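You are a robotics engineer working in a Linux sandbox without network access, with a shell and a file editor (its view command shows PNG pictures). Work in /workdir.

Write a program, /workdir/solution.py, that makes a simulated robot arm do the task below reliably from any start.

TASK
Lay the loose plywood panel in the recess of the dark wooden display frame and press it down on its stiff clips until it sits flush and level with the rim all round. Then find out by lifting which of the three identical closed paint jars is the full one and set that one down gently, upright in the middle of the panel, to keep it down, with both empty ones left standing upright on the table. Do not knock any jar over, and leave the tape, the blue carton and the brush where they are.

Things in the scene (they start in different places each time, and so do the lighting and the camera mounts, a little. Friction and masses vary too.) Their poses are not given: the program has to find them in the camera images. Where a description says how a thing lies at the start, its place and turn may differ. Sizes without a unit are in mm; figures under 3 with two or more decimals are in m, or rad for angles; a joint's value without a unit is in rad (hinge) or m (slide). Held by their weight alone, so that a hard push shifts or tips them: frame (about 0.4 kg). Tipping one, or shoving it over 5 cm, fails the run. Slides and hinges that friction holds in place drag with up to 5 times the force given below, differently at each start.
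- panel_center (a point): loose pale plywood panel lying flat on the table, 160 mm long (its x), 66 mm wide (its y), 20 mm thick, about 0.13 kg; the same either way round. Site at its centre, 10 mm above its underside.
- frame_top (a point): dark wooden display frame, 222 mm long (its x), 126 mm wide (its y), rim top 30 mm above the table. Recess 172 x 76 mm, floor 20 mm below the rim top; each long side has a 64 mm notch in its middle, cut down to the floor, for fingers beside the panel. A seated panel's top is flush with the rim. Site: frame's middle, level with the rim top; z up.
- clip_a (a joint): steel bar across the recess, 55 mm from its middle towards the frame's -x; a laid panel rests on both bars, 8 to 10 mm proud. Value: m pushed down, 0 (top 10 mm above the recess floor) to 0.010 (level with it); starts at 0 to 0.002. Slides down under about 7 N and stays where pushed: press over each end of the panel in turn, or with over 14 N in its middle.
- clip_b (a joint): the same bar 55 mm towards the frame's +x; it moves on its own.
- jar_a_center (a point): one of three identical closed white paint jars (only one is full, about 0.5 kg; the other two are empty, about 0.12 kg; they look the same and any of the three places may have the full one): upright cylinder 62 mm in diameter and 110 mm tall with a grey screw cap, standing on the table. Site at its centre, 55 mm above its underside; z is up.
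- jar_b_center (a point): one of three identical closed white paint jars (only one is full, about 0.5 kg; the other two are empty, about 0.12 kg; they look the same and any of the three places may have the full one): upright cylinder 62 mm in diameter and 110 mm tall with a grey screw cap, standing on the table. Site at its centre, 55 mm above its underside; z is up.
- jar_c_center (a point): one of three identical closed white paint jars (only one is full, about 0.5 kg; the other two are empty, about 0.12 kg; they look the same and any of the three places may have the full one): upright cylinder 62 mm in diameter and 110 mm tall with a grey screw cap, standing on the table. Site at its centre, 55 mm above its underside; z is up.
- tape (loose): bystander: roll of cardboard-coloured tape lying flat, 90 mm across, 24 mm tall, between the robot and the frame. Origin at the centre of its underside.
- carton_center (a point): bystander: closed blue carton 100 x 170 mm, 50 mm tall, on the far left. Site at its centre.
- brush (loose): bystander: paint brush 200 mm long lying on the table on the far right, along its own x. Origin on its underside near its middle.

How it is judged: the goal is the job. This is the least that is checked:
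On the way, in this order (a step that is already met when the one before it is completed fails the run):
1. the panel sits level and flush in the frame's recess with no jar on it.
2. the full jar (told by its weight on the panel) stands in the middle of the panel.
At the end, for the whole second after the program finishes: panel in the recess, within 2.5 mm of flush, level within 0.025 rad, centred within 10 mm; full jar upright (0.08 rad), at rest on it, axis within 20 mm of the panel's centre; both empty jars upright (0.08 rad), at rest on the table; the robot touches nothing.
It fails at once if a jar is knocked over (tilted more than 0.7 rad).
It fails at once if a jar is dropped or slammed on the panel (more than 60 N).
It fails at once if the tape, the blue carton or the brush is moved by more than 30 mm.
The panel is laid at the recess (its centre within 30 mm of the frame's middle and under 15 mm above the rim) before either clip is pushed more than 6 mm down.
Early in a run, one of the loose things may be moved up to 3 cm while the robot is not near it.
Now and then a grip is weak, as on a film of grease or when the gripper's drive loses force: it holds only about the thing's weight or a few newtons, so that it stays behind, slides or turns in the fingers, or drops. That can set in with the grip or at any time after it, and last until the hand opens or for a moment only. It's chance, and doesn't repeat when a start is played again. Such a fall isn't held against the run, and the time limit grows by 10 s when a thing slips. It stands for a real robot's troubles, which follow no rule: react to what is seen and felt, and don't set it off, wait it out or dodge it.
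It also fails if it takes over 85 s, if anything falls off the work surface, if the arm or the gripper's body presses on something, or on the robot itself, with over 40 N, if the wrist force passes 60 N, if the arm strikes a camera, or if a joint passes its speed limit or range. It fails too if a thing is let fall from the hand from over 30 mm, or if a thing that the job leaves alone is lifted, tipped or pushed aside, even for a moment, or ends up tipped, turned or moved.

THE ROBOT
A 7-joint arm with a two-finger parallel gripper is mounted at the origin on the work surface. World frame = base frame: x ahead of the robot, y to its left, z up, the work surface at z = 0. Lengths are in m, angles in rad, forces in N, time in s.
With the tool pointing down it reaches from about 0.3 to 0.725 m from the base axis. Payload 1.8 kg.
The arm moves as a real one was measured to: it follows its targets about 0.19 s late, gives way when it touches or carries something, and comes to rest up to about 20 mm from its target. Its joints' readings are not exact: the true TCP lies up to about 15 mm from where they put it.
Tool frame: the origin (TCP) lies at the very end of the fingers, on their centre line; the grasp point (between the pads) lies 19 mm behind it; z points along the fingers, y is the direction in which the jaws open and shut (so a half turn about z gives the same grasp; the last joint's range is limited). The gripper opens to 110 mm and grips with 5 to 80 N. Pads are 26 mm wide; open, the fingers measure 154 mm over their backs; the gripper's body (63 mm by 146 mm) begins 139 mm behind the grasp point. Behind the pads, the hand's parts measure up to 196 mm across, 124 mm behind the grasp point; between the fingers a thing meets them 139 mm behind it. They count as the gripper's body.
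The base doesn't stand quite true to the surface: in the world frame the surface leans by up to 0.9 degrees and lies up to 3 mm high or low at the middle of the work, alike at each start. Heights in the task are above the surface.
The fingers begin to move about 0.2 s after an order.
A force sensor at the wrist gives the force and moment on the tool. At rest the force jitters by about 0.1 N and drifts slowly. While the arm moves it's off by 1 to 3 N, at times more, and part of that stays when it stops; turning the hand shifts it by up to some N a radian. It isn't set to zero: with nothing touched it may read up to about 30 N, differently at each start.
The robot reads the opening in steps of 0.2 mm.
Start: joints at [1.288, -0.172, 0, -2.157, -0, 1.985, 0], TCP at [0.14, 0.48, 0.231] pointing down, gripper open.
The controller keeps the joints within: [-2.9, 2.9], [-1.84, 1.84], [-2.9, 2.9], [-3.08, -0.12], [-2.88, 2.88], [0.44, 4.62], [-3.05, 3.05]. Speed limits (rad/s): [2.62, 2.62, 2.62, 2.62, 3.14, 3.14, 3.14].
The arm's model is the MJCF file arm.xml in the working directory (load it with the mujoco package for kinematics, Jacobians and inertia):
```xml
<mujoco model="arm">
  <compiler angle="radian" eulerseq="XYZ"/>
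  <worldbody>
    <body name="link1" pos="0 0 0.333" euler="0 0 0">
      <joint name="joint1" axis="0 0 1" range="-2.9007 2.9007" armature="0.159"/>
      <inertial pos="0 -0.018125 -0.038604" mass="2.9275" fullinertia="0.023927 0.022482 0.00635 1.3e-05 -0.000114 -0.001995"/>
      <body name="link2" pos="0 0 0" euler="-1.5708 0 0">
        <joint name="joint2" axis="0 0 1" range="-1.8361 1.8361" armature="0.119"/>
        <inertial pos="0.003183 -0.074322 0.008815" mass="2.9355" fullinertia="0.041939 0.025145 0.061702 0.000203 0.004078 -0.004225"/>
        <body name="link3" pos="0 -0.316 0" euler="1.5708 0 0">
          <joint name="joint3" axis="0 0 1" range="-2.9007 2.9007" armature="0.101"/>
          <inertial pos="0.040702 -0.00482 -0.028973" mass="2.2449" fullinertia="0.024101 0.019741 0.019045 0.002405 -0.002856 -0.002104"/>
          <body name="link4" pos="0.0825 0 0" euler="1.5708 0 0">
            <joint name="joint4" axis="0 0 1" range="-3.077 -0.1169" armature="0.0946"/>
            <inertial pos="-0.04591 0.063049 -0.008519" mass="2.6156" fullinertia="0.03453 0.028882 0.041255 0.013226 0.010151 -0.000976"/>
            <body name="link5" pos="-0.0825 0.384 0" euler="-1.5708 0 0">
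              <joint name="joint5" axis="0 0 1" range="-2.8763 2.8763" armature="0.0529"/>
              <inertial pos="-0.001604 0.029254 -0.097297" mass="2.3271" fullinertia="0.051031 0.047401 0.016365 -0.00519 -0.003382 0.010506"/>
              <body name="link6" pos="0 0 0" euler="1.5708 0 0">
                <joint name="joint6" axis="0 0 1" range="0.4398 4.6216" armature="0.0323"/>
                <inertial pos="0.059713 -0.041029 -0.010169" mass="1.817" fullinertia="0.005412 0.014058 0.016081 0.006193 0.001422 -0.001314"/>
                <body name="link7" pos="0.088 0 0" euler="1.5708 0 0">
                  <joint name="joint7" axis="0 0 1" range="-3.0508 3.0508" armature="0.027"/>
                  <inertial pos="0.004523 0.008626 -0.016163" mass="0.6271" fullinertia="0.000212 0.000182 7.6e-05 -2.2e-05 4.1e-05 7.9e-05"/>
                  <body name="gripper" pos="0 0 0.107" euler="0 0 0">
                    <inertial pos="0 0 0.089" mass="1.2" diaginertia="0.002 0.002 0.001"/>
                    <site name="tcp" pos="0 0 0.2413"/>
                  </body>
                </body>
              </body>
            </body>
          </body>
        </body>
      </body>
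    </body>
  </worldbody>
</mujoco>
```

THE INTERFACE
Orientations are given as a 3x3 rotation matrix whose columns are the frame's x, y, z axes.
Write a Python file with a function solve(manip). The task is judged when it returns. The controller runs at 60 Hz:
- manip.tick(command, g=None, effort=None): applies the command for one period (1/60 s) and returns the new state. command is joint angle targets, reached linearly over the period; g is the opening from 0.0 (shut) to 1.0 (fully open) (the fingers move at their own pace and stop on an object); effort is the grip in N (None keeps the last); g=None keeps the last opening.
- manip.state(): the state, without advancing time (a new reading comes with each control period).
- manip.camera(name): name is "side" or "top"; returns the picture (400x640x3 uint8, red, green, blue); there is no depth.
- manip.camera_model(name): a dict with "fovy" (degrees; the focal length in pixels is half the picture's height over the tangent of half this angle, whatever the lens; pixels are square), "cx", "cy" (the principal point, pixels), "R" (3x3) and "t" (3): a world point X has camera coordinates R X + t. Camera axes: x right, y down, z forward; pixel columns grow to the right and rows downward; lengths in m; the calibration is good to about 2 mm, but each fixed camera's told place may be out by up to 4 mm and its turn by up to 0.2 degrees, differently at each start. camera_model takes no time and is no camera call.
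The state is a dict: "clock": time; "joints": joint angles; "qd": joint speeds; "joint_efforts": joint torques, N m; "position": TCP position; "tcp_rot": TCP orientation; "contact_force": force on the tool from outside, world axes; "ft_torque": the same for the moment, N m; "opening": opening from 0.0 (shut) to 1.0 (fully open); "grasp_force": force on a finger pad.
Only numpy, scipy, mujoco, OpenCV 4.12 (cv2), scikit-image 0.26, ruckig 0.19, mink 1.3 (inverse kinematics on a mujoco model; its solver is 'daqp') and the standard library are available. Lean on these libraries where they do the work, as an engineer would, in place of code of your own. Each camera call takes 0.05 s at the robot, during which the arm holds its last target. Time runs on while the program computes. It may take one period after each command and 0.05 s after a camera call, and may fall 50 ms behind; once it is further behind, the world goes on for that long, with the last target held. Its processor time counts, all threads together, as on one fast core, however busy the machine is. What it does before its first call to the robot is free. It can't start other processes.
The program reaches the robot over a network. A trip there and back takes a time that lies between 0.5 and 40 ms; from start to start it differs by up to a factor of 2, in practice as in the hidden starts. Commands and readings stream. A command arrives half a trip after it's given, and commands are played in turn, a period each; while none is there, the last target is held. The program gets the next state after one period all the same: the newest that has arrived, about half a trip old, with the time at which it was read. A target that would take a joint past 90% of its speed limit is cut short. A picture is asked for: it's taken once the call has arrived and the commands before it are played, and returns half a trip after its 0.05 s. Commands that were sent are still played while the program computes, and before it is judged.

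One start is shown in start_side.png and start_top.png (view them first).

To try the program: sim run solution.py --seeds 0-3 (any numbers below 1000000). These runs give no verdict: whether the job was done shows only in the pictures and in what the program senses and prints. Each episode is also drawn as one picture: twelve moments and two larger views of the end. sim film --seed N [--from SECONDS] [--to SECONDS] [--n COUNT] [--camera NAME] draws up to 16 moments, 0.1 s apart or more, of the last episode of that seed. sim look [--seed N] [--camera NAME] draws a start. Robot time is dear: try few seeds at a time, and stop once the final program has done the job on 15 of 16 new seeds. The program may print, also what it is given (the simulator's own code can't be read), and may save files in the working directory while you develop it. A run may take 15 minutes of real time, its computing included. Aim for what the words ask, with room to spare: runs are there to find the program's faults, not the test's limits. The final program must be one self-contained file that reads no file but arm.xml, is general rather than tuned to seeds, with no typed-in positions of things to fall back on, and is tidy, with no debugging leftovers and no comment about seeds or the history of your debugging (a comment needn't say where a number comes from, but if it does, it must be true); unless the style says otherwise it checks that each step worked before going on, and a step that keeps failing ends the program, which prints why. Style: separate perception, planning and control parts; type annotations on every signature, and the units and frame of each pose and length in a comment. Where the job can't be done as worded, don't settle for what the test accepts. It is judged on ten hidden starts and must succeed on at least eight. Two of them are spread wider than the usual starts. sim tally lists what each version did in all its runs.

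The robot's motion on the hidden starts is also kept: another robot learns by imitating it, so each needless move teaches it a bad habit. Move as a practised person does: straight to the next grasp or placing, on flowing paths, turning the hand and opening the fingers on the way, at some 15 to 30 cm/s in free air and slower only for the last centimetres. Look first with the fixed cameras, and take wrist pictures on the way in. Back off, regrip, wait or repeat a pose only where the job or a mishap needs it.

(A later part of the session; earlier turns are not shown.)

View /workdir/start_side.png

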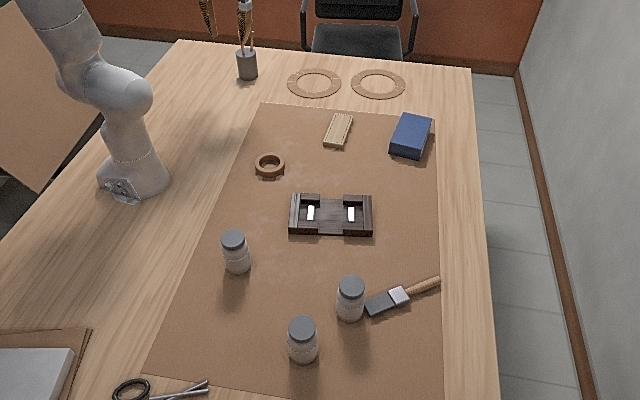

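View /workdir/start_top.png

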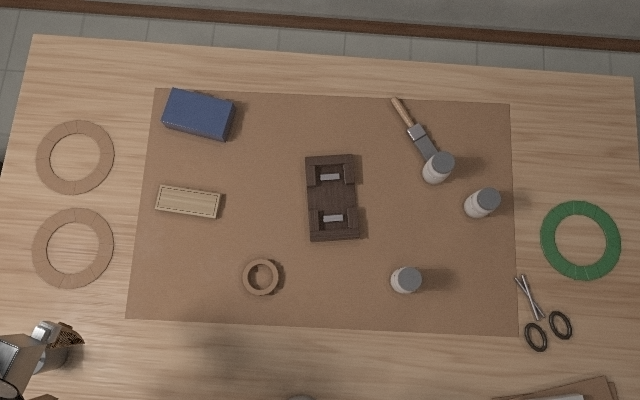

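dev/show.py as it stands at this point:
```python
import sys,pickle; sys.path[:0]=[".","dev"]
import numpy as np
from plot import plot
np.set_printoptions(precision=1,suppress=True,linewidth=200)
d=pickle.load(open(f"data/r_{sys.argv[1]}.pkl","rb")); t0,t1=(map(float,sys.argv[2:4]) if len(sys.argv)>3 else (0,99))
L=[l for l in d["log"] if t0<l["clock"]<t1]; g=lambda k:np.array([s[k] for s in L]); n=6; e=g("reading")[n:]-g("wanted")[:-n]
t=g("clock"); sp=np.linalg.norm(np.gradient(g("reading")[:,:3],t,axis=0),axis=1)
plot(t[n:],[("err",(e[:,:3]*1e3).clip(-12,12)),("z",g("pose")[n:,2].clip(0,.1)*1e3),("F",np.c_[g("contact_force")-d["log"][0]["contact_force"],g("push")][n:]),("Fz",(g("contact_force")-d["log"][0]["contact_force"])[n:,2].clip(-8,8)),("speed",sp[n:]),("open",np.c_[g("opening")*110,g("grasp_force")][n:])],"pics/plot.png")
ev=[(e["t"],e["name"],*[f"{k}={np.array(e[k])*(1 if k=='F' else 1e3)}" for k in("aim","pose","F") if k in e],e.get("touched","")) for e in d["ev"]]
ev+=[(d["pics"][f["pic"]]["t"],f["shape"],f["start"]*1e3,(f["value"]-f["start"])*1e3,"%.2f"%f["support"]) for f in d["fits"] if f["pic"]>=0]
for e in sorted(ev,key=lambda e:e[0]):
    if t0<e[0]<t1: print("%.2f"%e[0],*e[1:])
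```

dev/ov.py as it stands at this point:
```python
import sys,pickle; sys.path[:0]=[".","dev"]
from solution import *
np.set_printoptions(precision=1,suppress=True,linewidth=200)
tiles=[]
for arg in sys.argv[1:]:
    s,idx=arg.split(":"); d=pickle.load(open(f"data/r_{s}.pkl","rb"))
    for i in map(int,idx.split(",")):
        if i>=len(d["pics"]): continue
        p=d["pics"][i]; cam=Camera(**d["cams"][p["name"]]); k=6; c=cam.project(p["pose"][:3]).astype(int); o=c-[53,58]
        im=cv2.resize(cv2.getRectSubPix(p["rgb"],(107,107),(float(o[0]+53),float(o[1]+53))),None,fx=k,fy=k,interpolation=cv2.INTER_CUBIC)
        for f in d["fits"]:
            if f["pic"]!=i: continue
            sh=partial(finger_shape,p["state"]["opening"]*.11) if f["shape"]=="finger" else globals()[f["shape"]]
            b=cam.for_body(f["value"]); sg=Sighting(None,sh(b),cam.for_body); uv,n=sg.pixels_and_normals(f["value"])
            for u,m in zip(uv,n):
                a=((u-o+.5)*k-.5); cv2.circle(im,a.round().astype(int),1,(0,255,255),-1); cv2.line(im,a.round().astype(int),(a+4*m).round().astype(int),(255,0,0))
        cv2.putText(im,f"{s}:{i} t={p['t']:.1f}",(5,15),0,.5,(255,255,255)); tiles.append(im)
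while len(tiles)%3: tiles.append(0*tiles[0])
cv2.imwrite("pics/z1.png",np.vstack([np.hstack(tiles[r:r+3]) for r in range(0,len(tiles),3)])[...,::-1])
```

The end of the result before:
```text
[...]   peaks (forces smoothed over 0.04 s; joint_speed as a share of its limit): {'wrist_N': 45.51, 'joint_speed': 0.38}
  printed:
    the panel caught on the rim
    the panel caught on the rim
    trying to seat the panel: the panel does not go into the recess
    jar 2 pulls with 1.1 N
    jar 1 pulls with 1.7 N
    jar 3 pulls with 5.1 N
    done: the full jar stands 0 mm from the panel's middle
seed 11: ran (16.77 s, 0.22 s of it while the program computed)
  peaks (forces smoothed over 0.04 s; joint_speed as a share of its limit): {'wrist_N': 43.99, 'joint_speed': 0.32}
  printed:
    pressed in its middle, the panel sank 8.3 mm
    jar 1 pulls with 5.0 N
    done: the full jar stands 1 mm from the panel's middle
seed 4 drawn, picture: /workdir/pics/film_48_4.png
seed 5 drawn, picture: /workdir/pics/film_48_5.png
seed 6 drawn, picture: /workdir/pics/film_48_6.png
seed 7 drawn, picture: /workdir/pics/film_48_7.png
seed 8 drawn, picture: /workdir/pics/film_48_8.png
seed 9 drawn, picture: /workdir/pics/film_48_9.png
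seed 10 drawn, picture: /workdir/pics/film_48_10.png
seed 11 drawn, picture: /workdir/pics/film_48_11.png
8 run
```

```bash
cd /workdir; python dev/show.py 10 0 20; python dev/ov.py 10:0,1,2 6:3,5,6;  python dev/show.py 6 7 42 | grep -v "^.* jar_shape.* 0.[89].$"; python dev/cal.py
```

View /workdir/pics/plot.png

View /workdir/pics/z1.png

```text
2.38 panel_shape [ 444.4  230.7    0.  -347.5    0.     0. ] [-0.3 -0.1  0.   2.3  0.   0. ] 0.98
2.38 frame_shape [ 574.2  -40.4    0.  -247.     0.     0. ] [-0.1  0.4  0.  -1.1  0.   0. ] 0.98
3.33 lower aim=[ 444.1  230.6    4.  -345.2] pose=[ 443.9  230.1    4.3 -349.1] F=[ 0.5  0.7 -0.1] False
5.82 finger [ 574.8  -40.8   47.8 -247.3    0.     0. ] [-1.   0.4  0.   0.   0.   0. ] 0.73
5.82 raised_panel_shape [ 573.9  -40.6   44.  -247.3    0.     0. ] [ 1.2  1.9  0.   0.  -1.6  0. ] 0.78
5.82 frame_shape [ 574.2  -40.1    0.  -248.2    0.     0. ] [ 0.3  0.2  0.  -2.2  0.   0. ] 0.90
6.50 lower aim=[ 573.3  -41.8   23.  -250.4] pose=[ 573.1  -41.3   29.4 -248.4] F=[-1.1  0.6  6.3] True
6.92 finger [ 572.7  -41.3   36.3 -248.5    0.     0. ] [ 0.3 -0.4  0.   0.   0.   0. ] 0.76
6.92 raised_panel_shape [ 572.9  -41.4   32.2 -248.5    0.     0. ] [ 1.8 -1.8  0.   0.  34.5  0. ] 0.85
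6.92 frame_shape [ 574.5  -39.9    0.  -250.4    0.     0. ] [-0.1 -0.   0.  -1.4  0.   0. ] 0.94
7.51 lower aim=[ 572.6  -38.2   23.  -251.8] pose=[ 572.8  -39.5   29.3 -253.6] F=[-2.   0.5  7.7] True
8.36 lower aim=[ 572.8  -38.     4.  -251.8] pose=[ 573.1  -39.1   29.2 -252.9] F=[-3.   0.3 10.7] True
12.61 panel_shape [ 580.   -36.     0.  -314.2    0.     0. ] [-0.7 -1.6  0.  46.   0.   0. ] 0.89
12.61 panel_shape [ 579.3  -37.6    0.  -268.2    0.     0. ] [-4.1  0.2 19.3 -1.1 -3.1 -2.3] 0.99
12.61 frame_shape [ 574.4  -39.9    0.  -251.8    0.     0. ] [ 0.1 -0.1  0.   1.9  0.   0. ] 0.96
17.17 lower aim=[ 516.4  -25.1   39.  -250. ] pose=[ 516.3  -26.1   40.9 -251.3] F=[-1.6 -0.   4.7] True
18.37 press pose=[ 512.9  -25.7   30.1 -250.7] F=[-2.7  0.2 44.5] 
19.90 lower aim=[ 632.6  -54.8   39.  -250. ] pose=[ 633.7  -55.    40.6 -250.8] F=[-0.9 -0.2  4.1] True
7.26 lower aim=[539.7 -95.4  23.3 232.3] pose=[539.8 -94.4  26.1 232.6] F=[-3.2  1.7 11.6] True
8.53 press pose=[539.9 -94.3  17.9 232.9] F=[ 0.1  2.8 39.8] 
8.54 finger [540.9 -94.4  18.5 232.9   0.    0. ] [ 0.5 -1.8  0.   0.   0.   0. ] 0.73
8.54 jar_shape [ 519.5 -429.8    0.     0.     0.     0. ] [0.1 0.1 0.  0.  0.  0. ] 0.72
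8.54 panel_shape [541.6 -91.8  10.  232.3   0.    0. ] [ 1.1  2.1  0.  -6.8  0.   0. ] 1.00
12.06 finger [ 416.2 -259.    65.3  233.5    0.     0. ] [ 0.2 -0.2  0.   0.   0.   0. ] 0.71
12.06 jar_shape [ 415.4 -257.9   20.     0.     0.     0. ] [0.9 0.4 8.1 0.  0.  0. ] 0.70
13.17 lower aim=[ 415.8 -257.9   41.7  232.5] pose=[ 416.  -258.3   37.1  233.7] F=[0.5 1.  1.6] False
13.62 finger [ 414.3 -257.2   32.5  233.3    0.     0. ] [ 0.6 -1.2  0.   0.   0.   0. ] 0.91
13.62 jar_shape [ 415.4 -257.9    0.     0.     0.     0. ] [-0.3  3.3  0.   0.   0.   0. ] 0.69
15.10 finger [ 416.7 -254.4   64.5  230.3    0.     0. ] [-0.8  0.2  0.   0.   0.   0. ] 0.73
15.10 jar_shape [ 519.4 -429.5    0.     0.     0.     0. ] [ 0.  -0.2  0.   0.   0.   0. ] 0.78
15.10 jar_shape [ 415.2 -254.6   20.     0.     0.     0. ] [0.9 0.2 8.4 0.  0.  0. ] 0.68
15.96 lower aim=[ 415.4 -254.8   42.1  233.3] pose=[ 415.3 -254.    41.5  230.8] F=[-2.3  1.7  7.9] True
19.69 finger [ 520.3 -430.9   65.   232.5    0.     0. ] [ 0.9 -0.7  0.   0.   0.   0. ] 0.89
19.69 jar_shape [ 415.2 -254.6    0.     0.     0.     0. ] [-40.4  26.4   0.    0.    0.    0. ] 0.18
19.69 jar_shape [ 519.5 -429.6   20.     0.     0.     0. ] [  1.4  -0.2 -29.6   0.    0.    0. ] 0.60
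20.56 lower aim=[ 520.2 -429.8   42.   231.2] pose=[ 519.2 -430.2   41.3  231.7] F=[-1.8  1.3  7.9] True
20.91 finger [ 520.  -430.5   40.8  232.     0.     0. ] [-0.1 -0.1  0.   0.   0.   0. ] 0.65
20.91 jar_shape [ 520.  -430.5    0.     0.     0.     0. ] [-7.6 25.3  0.   0.   0.   0. ] 0.56
20.91 jar_shape [ 415.2 -254.6    0.     0.     0.     0. ] [-47.8  33.5   0.    0.    0.    0. ] 0.23
22.01 finger [ 521.6 -430.4  144.7  232.     0.     0. ] [1.7 0.1 0.  0.  0.  0. ] 0.88
22.01 jar_shape [ 520.  -430.5    0.     0.     0.     0. ] [-0.9  3.7  0.   0.   0.   0. ] 0.73
22.01 jar_shape [ 415.2 -254.6    0.     0.     0.     0. ] [-23.3  -5.1   0.    0.    0.    0. ] 0.03
26.44 jar_shape [ 560. -620.    0.    0.    0.    0.] [-4.7 -7.1  0.   0.   0.   0. ] 0.33
26.44 jar_shape [ 424. -620.    0.    0.    0.    0.] [  5.8 -12.2   0.    0.    0.    0. ] 0.16
32.32 finger [ 520.5 -427.6   65.1 1287.1    0.     0. ] [3.  0.1 0.  0.  0.  0. ] 0.58
32.32 jar_shape [ 414.1 -250.3    0.     0.     0.     0. ] [0. 0. 0. 0. 0. 0.] 0.00
32.32 jar_shape [ 519.7 -426.1   20.     0.     0.     0. ] [ 0.7 -0.1 -6.2  0.   0.   0. ] 0.37
33.18 lower aim=[ 520.2 -426.3   41.9 1287.8] pose=[ 519.5 -426.5   41.6 1287.8] F=[-1.6  0.9  5.7] True
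37.00 finger [ 664.8 -252.5   60.  1286.9    0.     0. ] [1.5 8.9 0.  0.  0.  0. ] 0.57
37.00 jar_shape [ 519.7 -426.1    0.     0.     0.     0. ] [-1.3  0.6  0.   0.   0.   0. ] 0.78
37.00 jar_shape [ 663.3 -252.3   20.     0.     0.     0. ] [-0.3 -0.3 -2.   0.   0.   0. ] 0.71
39.24 lower aim=[ 542.7  -89.7   72.  1286.9] pose=[ 542.8  -89.9   72.8 1286.4] F=[-3.  -0.9 11.1] True
40.58 finger [ 543.6  -89.4  176.3 1286.1    0.     0. ] [-0.5  2.8  0.   0.   0.   0. ] 0.75
theta*1e3 [ 6.6   3.74  4.02 -5.61  6.4   0.7   0.   68.71 -1.37  3.53  1.29]
B std [1.8 1.3 1.1]
old/a0.pkl [ 1.3  0.3 -0.7] z[0.] P[] u[ 1.4 -0.3 -0.1 -0.1 -0.3  0.   0. ] v[-0.3 -0.3 -0.1  0.5 -0.5 -0.2] w[6.2]
old/a1.pkl [-0.6  1.5  0.4] z[-0.2] P[] u[-0.6 -0.1 -0.1  0.3  0.3] v[-2.1 -0.4 -0.4 -0.2 -0.1] w[]
old/a2.pkl [ 2.7  2.3 -0.1] z[-0.3] P[] u[ 0.2  0.4 -0.2  0.1  0.3] v[ 0.7 -0.6 -1.  -1.1 -1. ] w[]
old/a3.pkl [-0.6  0.9 -1.4] z[-0.3] P[] u[ 0.7 -0.6 -0.  -0.1 -0.1] v[-0.7 -0.9 -0.9 -0.9] w[6.]
old/b0.pkl [ 0.9 -1.6  2.2] z[] P[0.2 0.3] u[ 0.3  0.2  0.3 -0.1  0.4 -1.4  0.2] v[ 0.6 -0.  -0.2  0.9 -0.1  0.7  0.3] w[]
old/b1.pkl [-0.4  1.4 -0.8] z[] P[-0.2 -0.1] u[-0.7  0.3  0.8 -0.4] v[-1.3 -0.8  0.2 -1.2] w[]
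old/b2.pkl [ 2.6  1.7 -0.4] z[] P[-0.2 -0.1] u[ 0.8 -0.1  0. ] v[-1.3 -0.8 -0.1] w[]
old/b3.pkl [-1.1  0.1 -0.6] z[] P[-0.1 -0.1] u[-0.2  0.3  0.4 -0.9] v[-0.7 -0.3  1.4 -1.2] w[]
r_10.pkl [ 0.2 -1.   2.2] z[] P[0.2 0.4] u[-0.6 -0.4  1.3  1.  -1.2 -0.1] v[-0.4  0.1  1.4  2.3  0.9  1. ] w[]
r_11.pkl [-1.5 -0.2  0.6] z[] P[] u[-0.3  0.1 -0.6  0.3] v[-0.6 -0.3  1.3 -1.1] w[]
r_4.pkl [-2.1 -0.6  0. ] z[] P[] u[ 0.1  0.3 -0.8 -0.2] v[-0.4 -0.3  0.9 -0.2] w[]
r_5.pkl [-0.9 -1.8 -1. ] z[] P[] u[-0.8 -0.4  0.3 -0.1  0.5] v[-1.6 -1.5  2.2  2.9] w[1.6]
r_6.pkl [-0.6 -0.9  0.5] z[] P[] u[-0.4 -0.  -0.2 -0.2 -0.9 -0.2 -0.5  1.1  2.6  0.1] v[-0.7 -0.7 -0.4  0.6 -0.7  0.9  0.3  0.6  1.2] w[-0.8]
r_7.pkl [-4.1 -0.3  0.8] z[] P[] u[-1.  -0.1  0.   1.2 -1.6] v[-0.7 -0.8  0.2  1.7 -0.7] w[]
r_8.pkl [-1.2 -2.  -0.4] z[] P[] u[ 0.1 -0.4 -1.8  1. ] v[ 0.2  0.5  0.4 -0.4] w[]
r_9.pkl [ 1.3  0.2 -0.5] z[] P[] u[ 0.3 -0.1 -0.4  0.3  0.5 -0.3] v[-0.4 -0.   0.   0.5  0.8  0.2] w[]
p2_0.pkl [ 2.1 -1.  -0.5] z[0.3] P[] u[ 1.   1.   1.1 -1.3 -0.5 -1.2  0.3] v[-1.5 -1.8  1.  -0.4] w[5.  4.4 5.7]
p2_1.pkl [-0.8  1.8  0.8] z[-0.1] P[] u[-0.2 -0.6 -0.1  0.2  0.3 -1.3  0.9  0.4] v[-1.6 -2.  -2.6 -0.1 -0.5  1.1  2.7  1.3] w[]
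p2_2.pkl [3.7 1.2 0.9] z[0.1] P[] u[-0.5 -0.4  0.2 -0.1  0.6 -0.4  0.9  0.9] v[-0.1  0.1 -0.2 -0.9 -1.6  0.8  2.3] w[0.9]
p2_3.pkl [ 0.5 -1.6 -2.8] z[-0.1] P[] u[ 0.4  0.7  0.3 -2.  -0.4 -0.5  0.8] v[-1.9 -2.3 -1.   0.4] w[5.1 4.8 4.8]
z 8 -0.06 0.20
P 10 0.03 0.21
u 114 -0.01 0.68
v 103 -0.14 1.06
w 11 3.97 2.21
```

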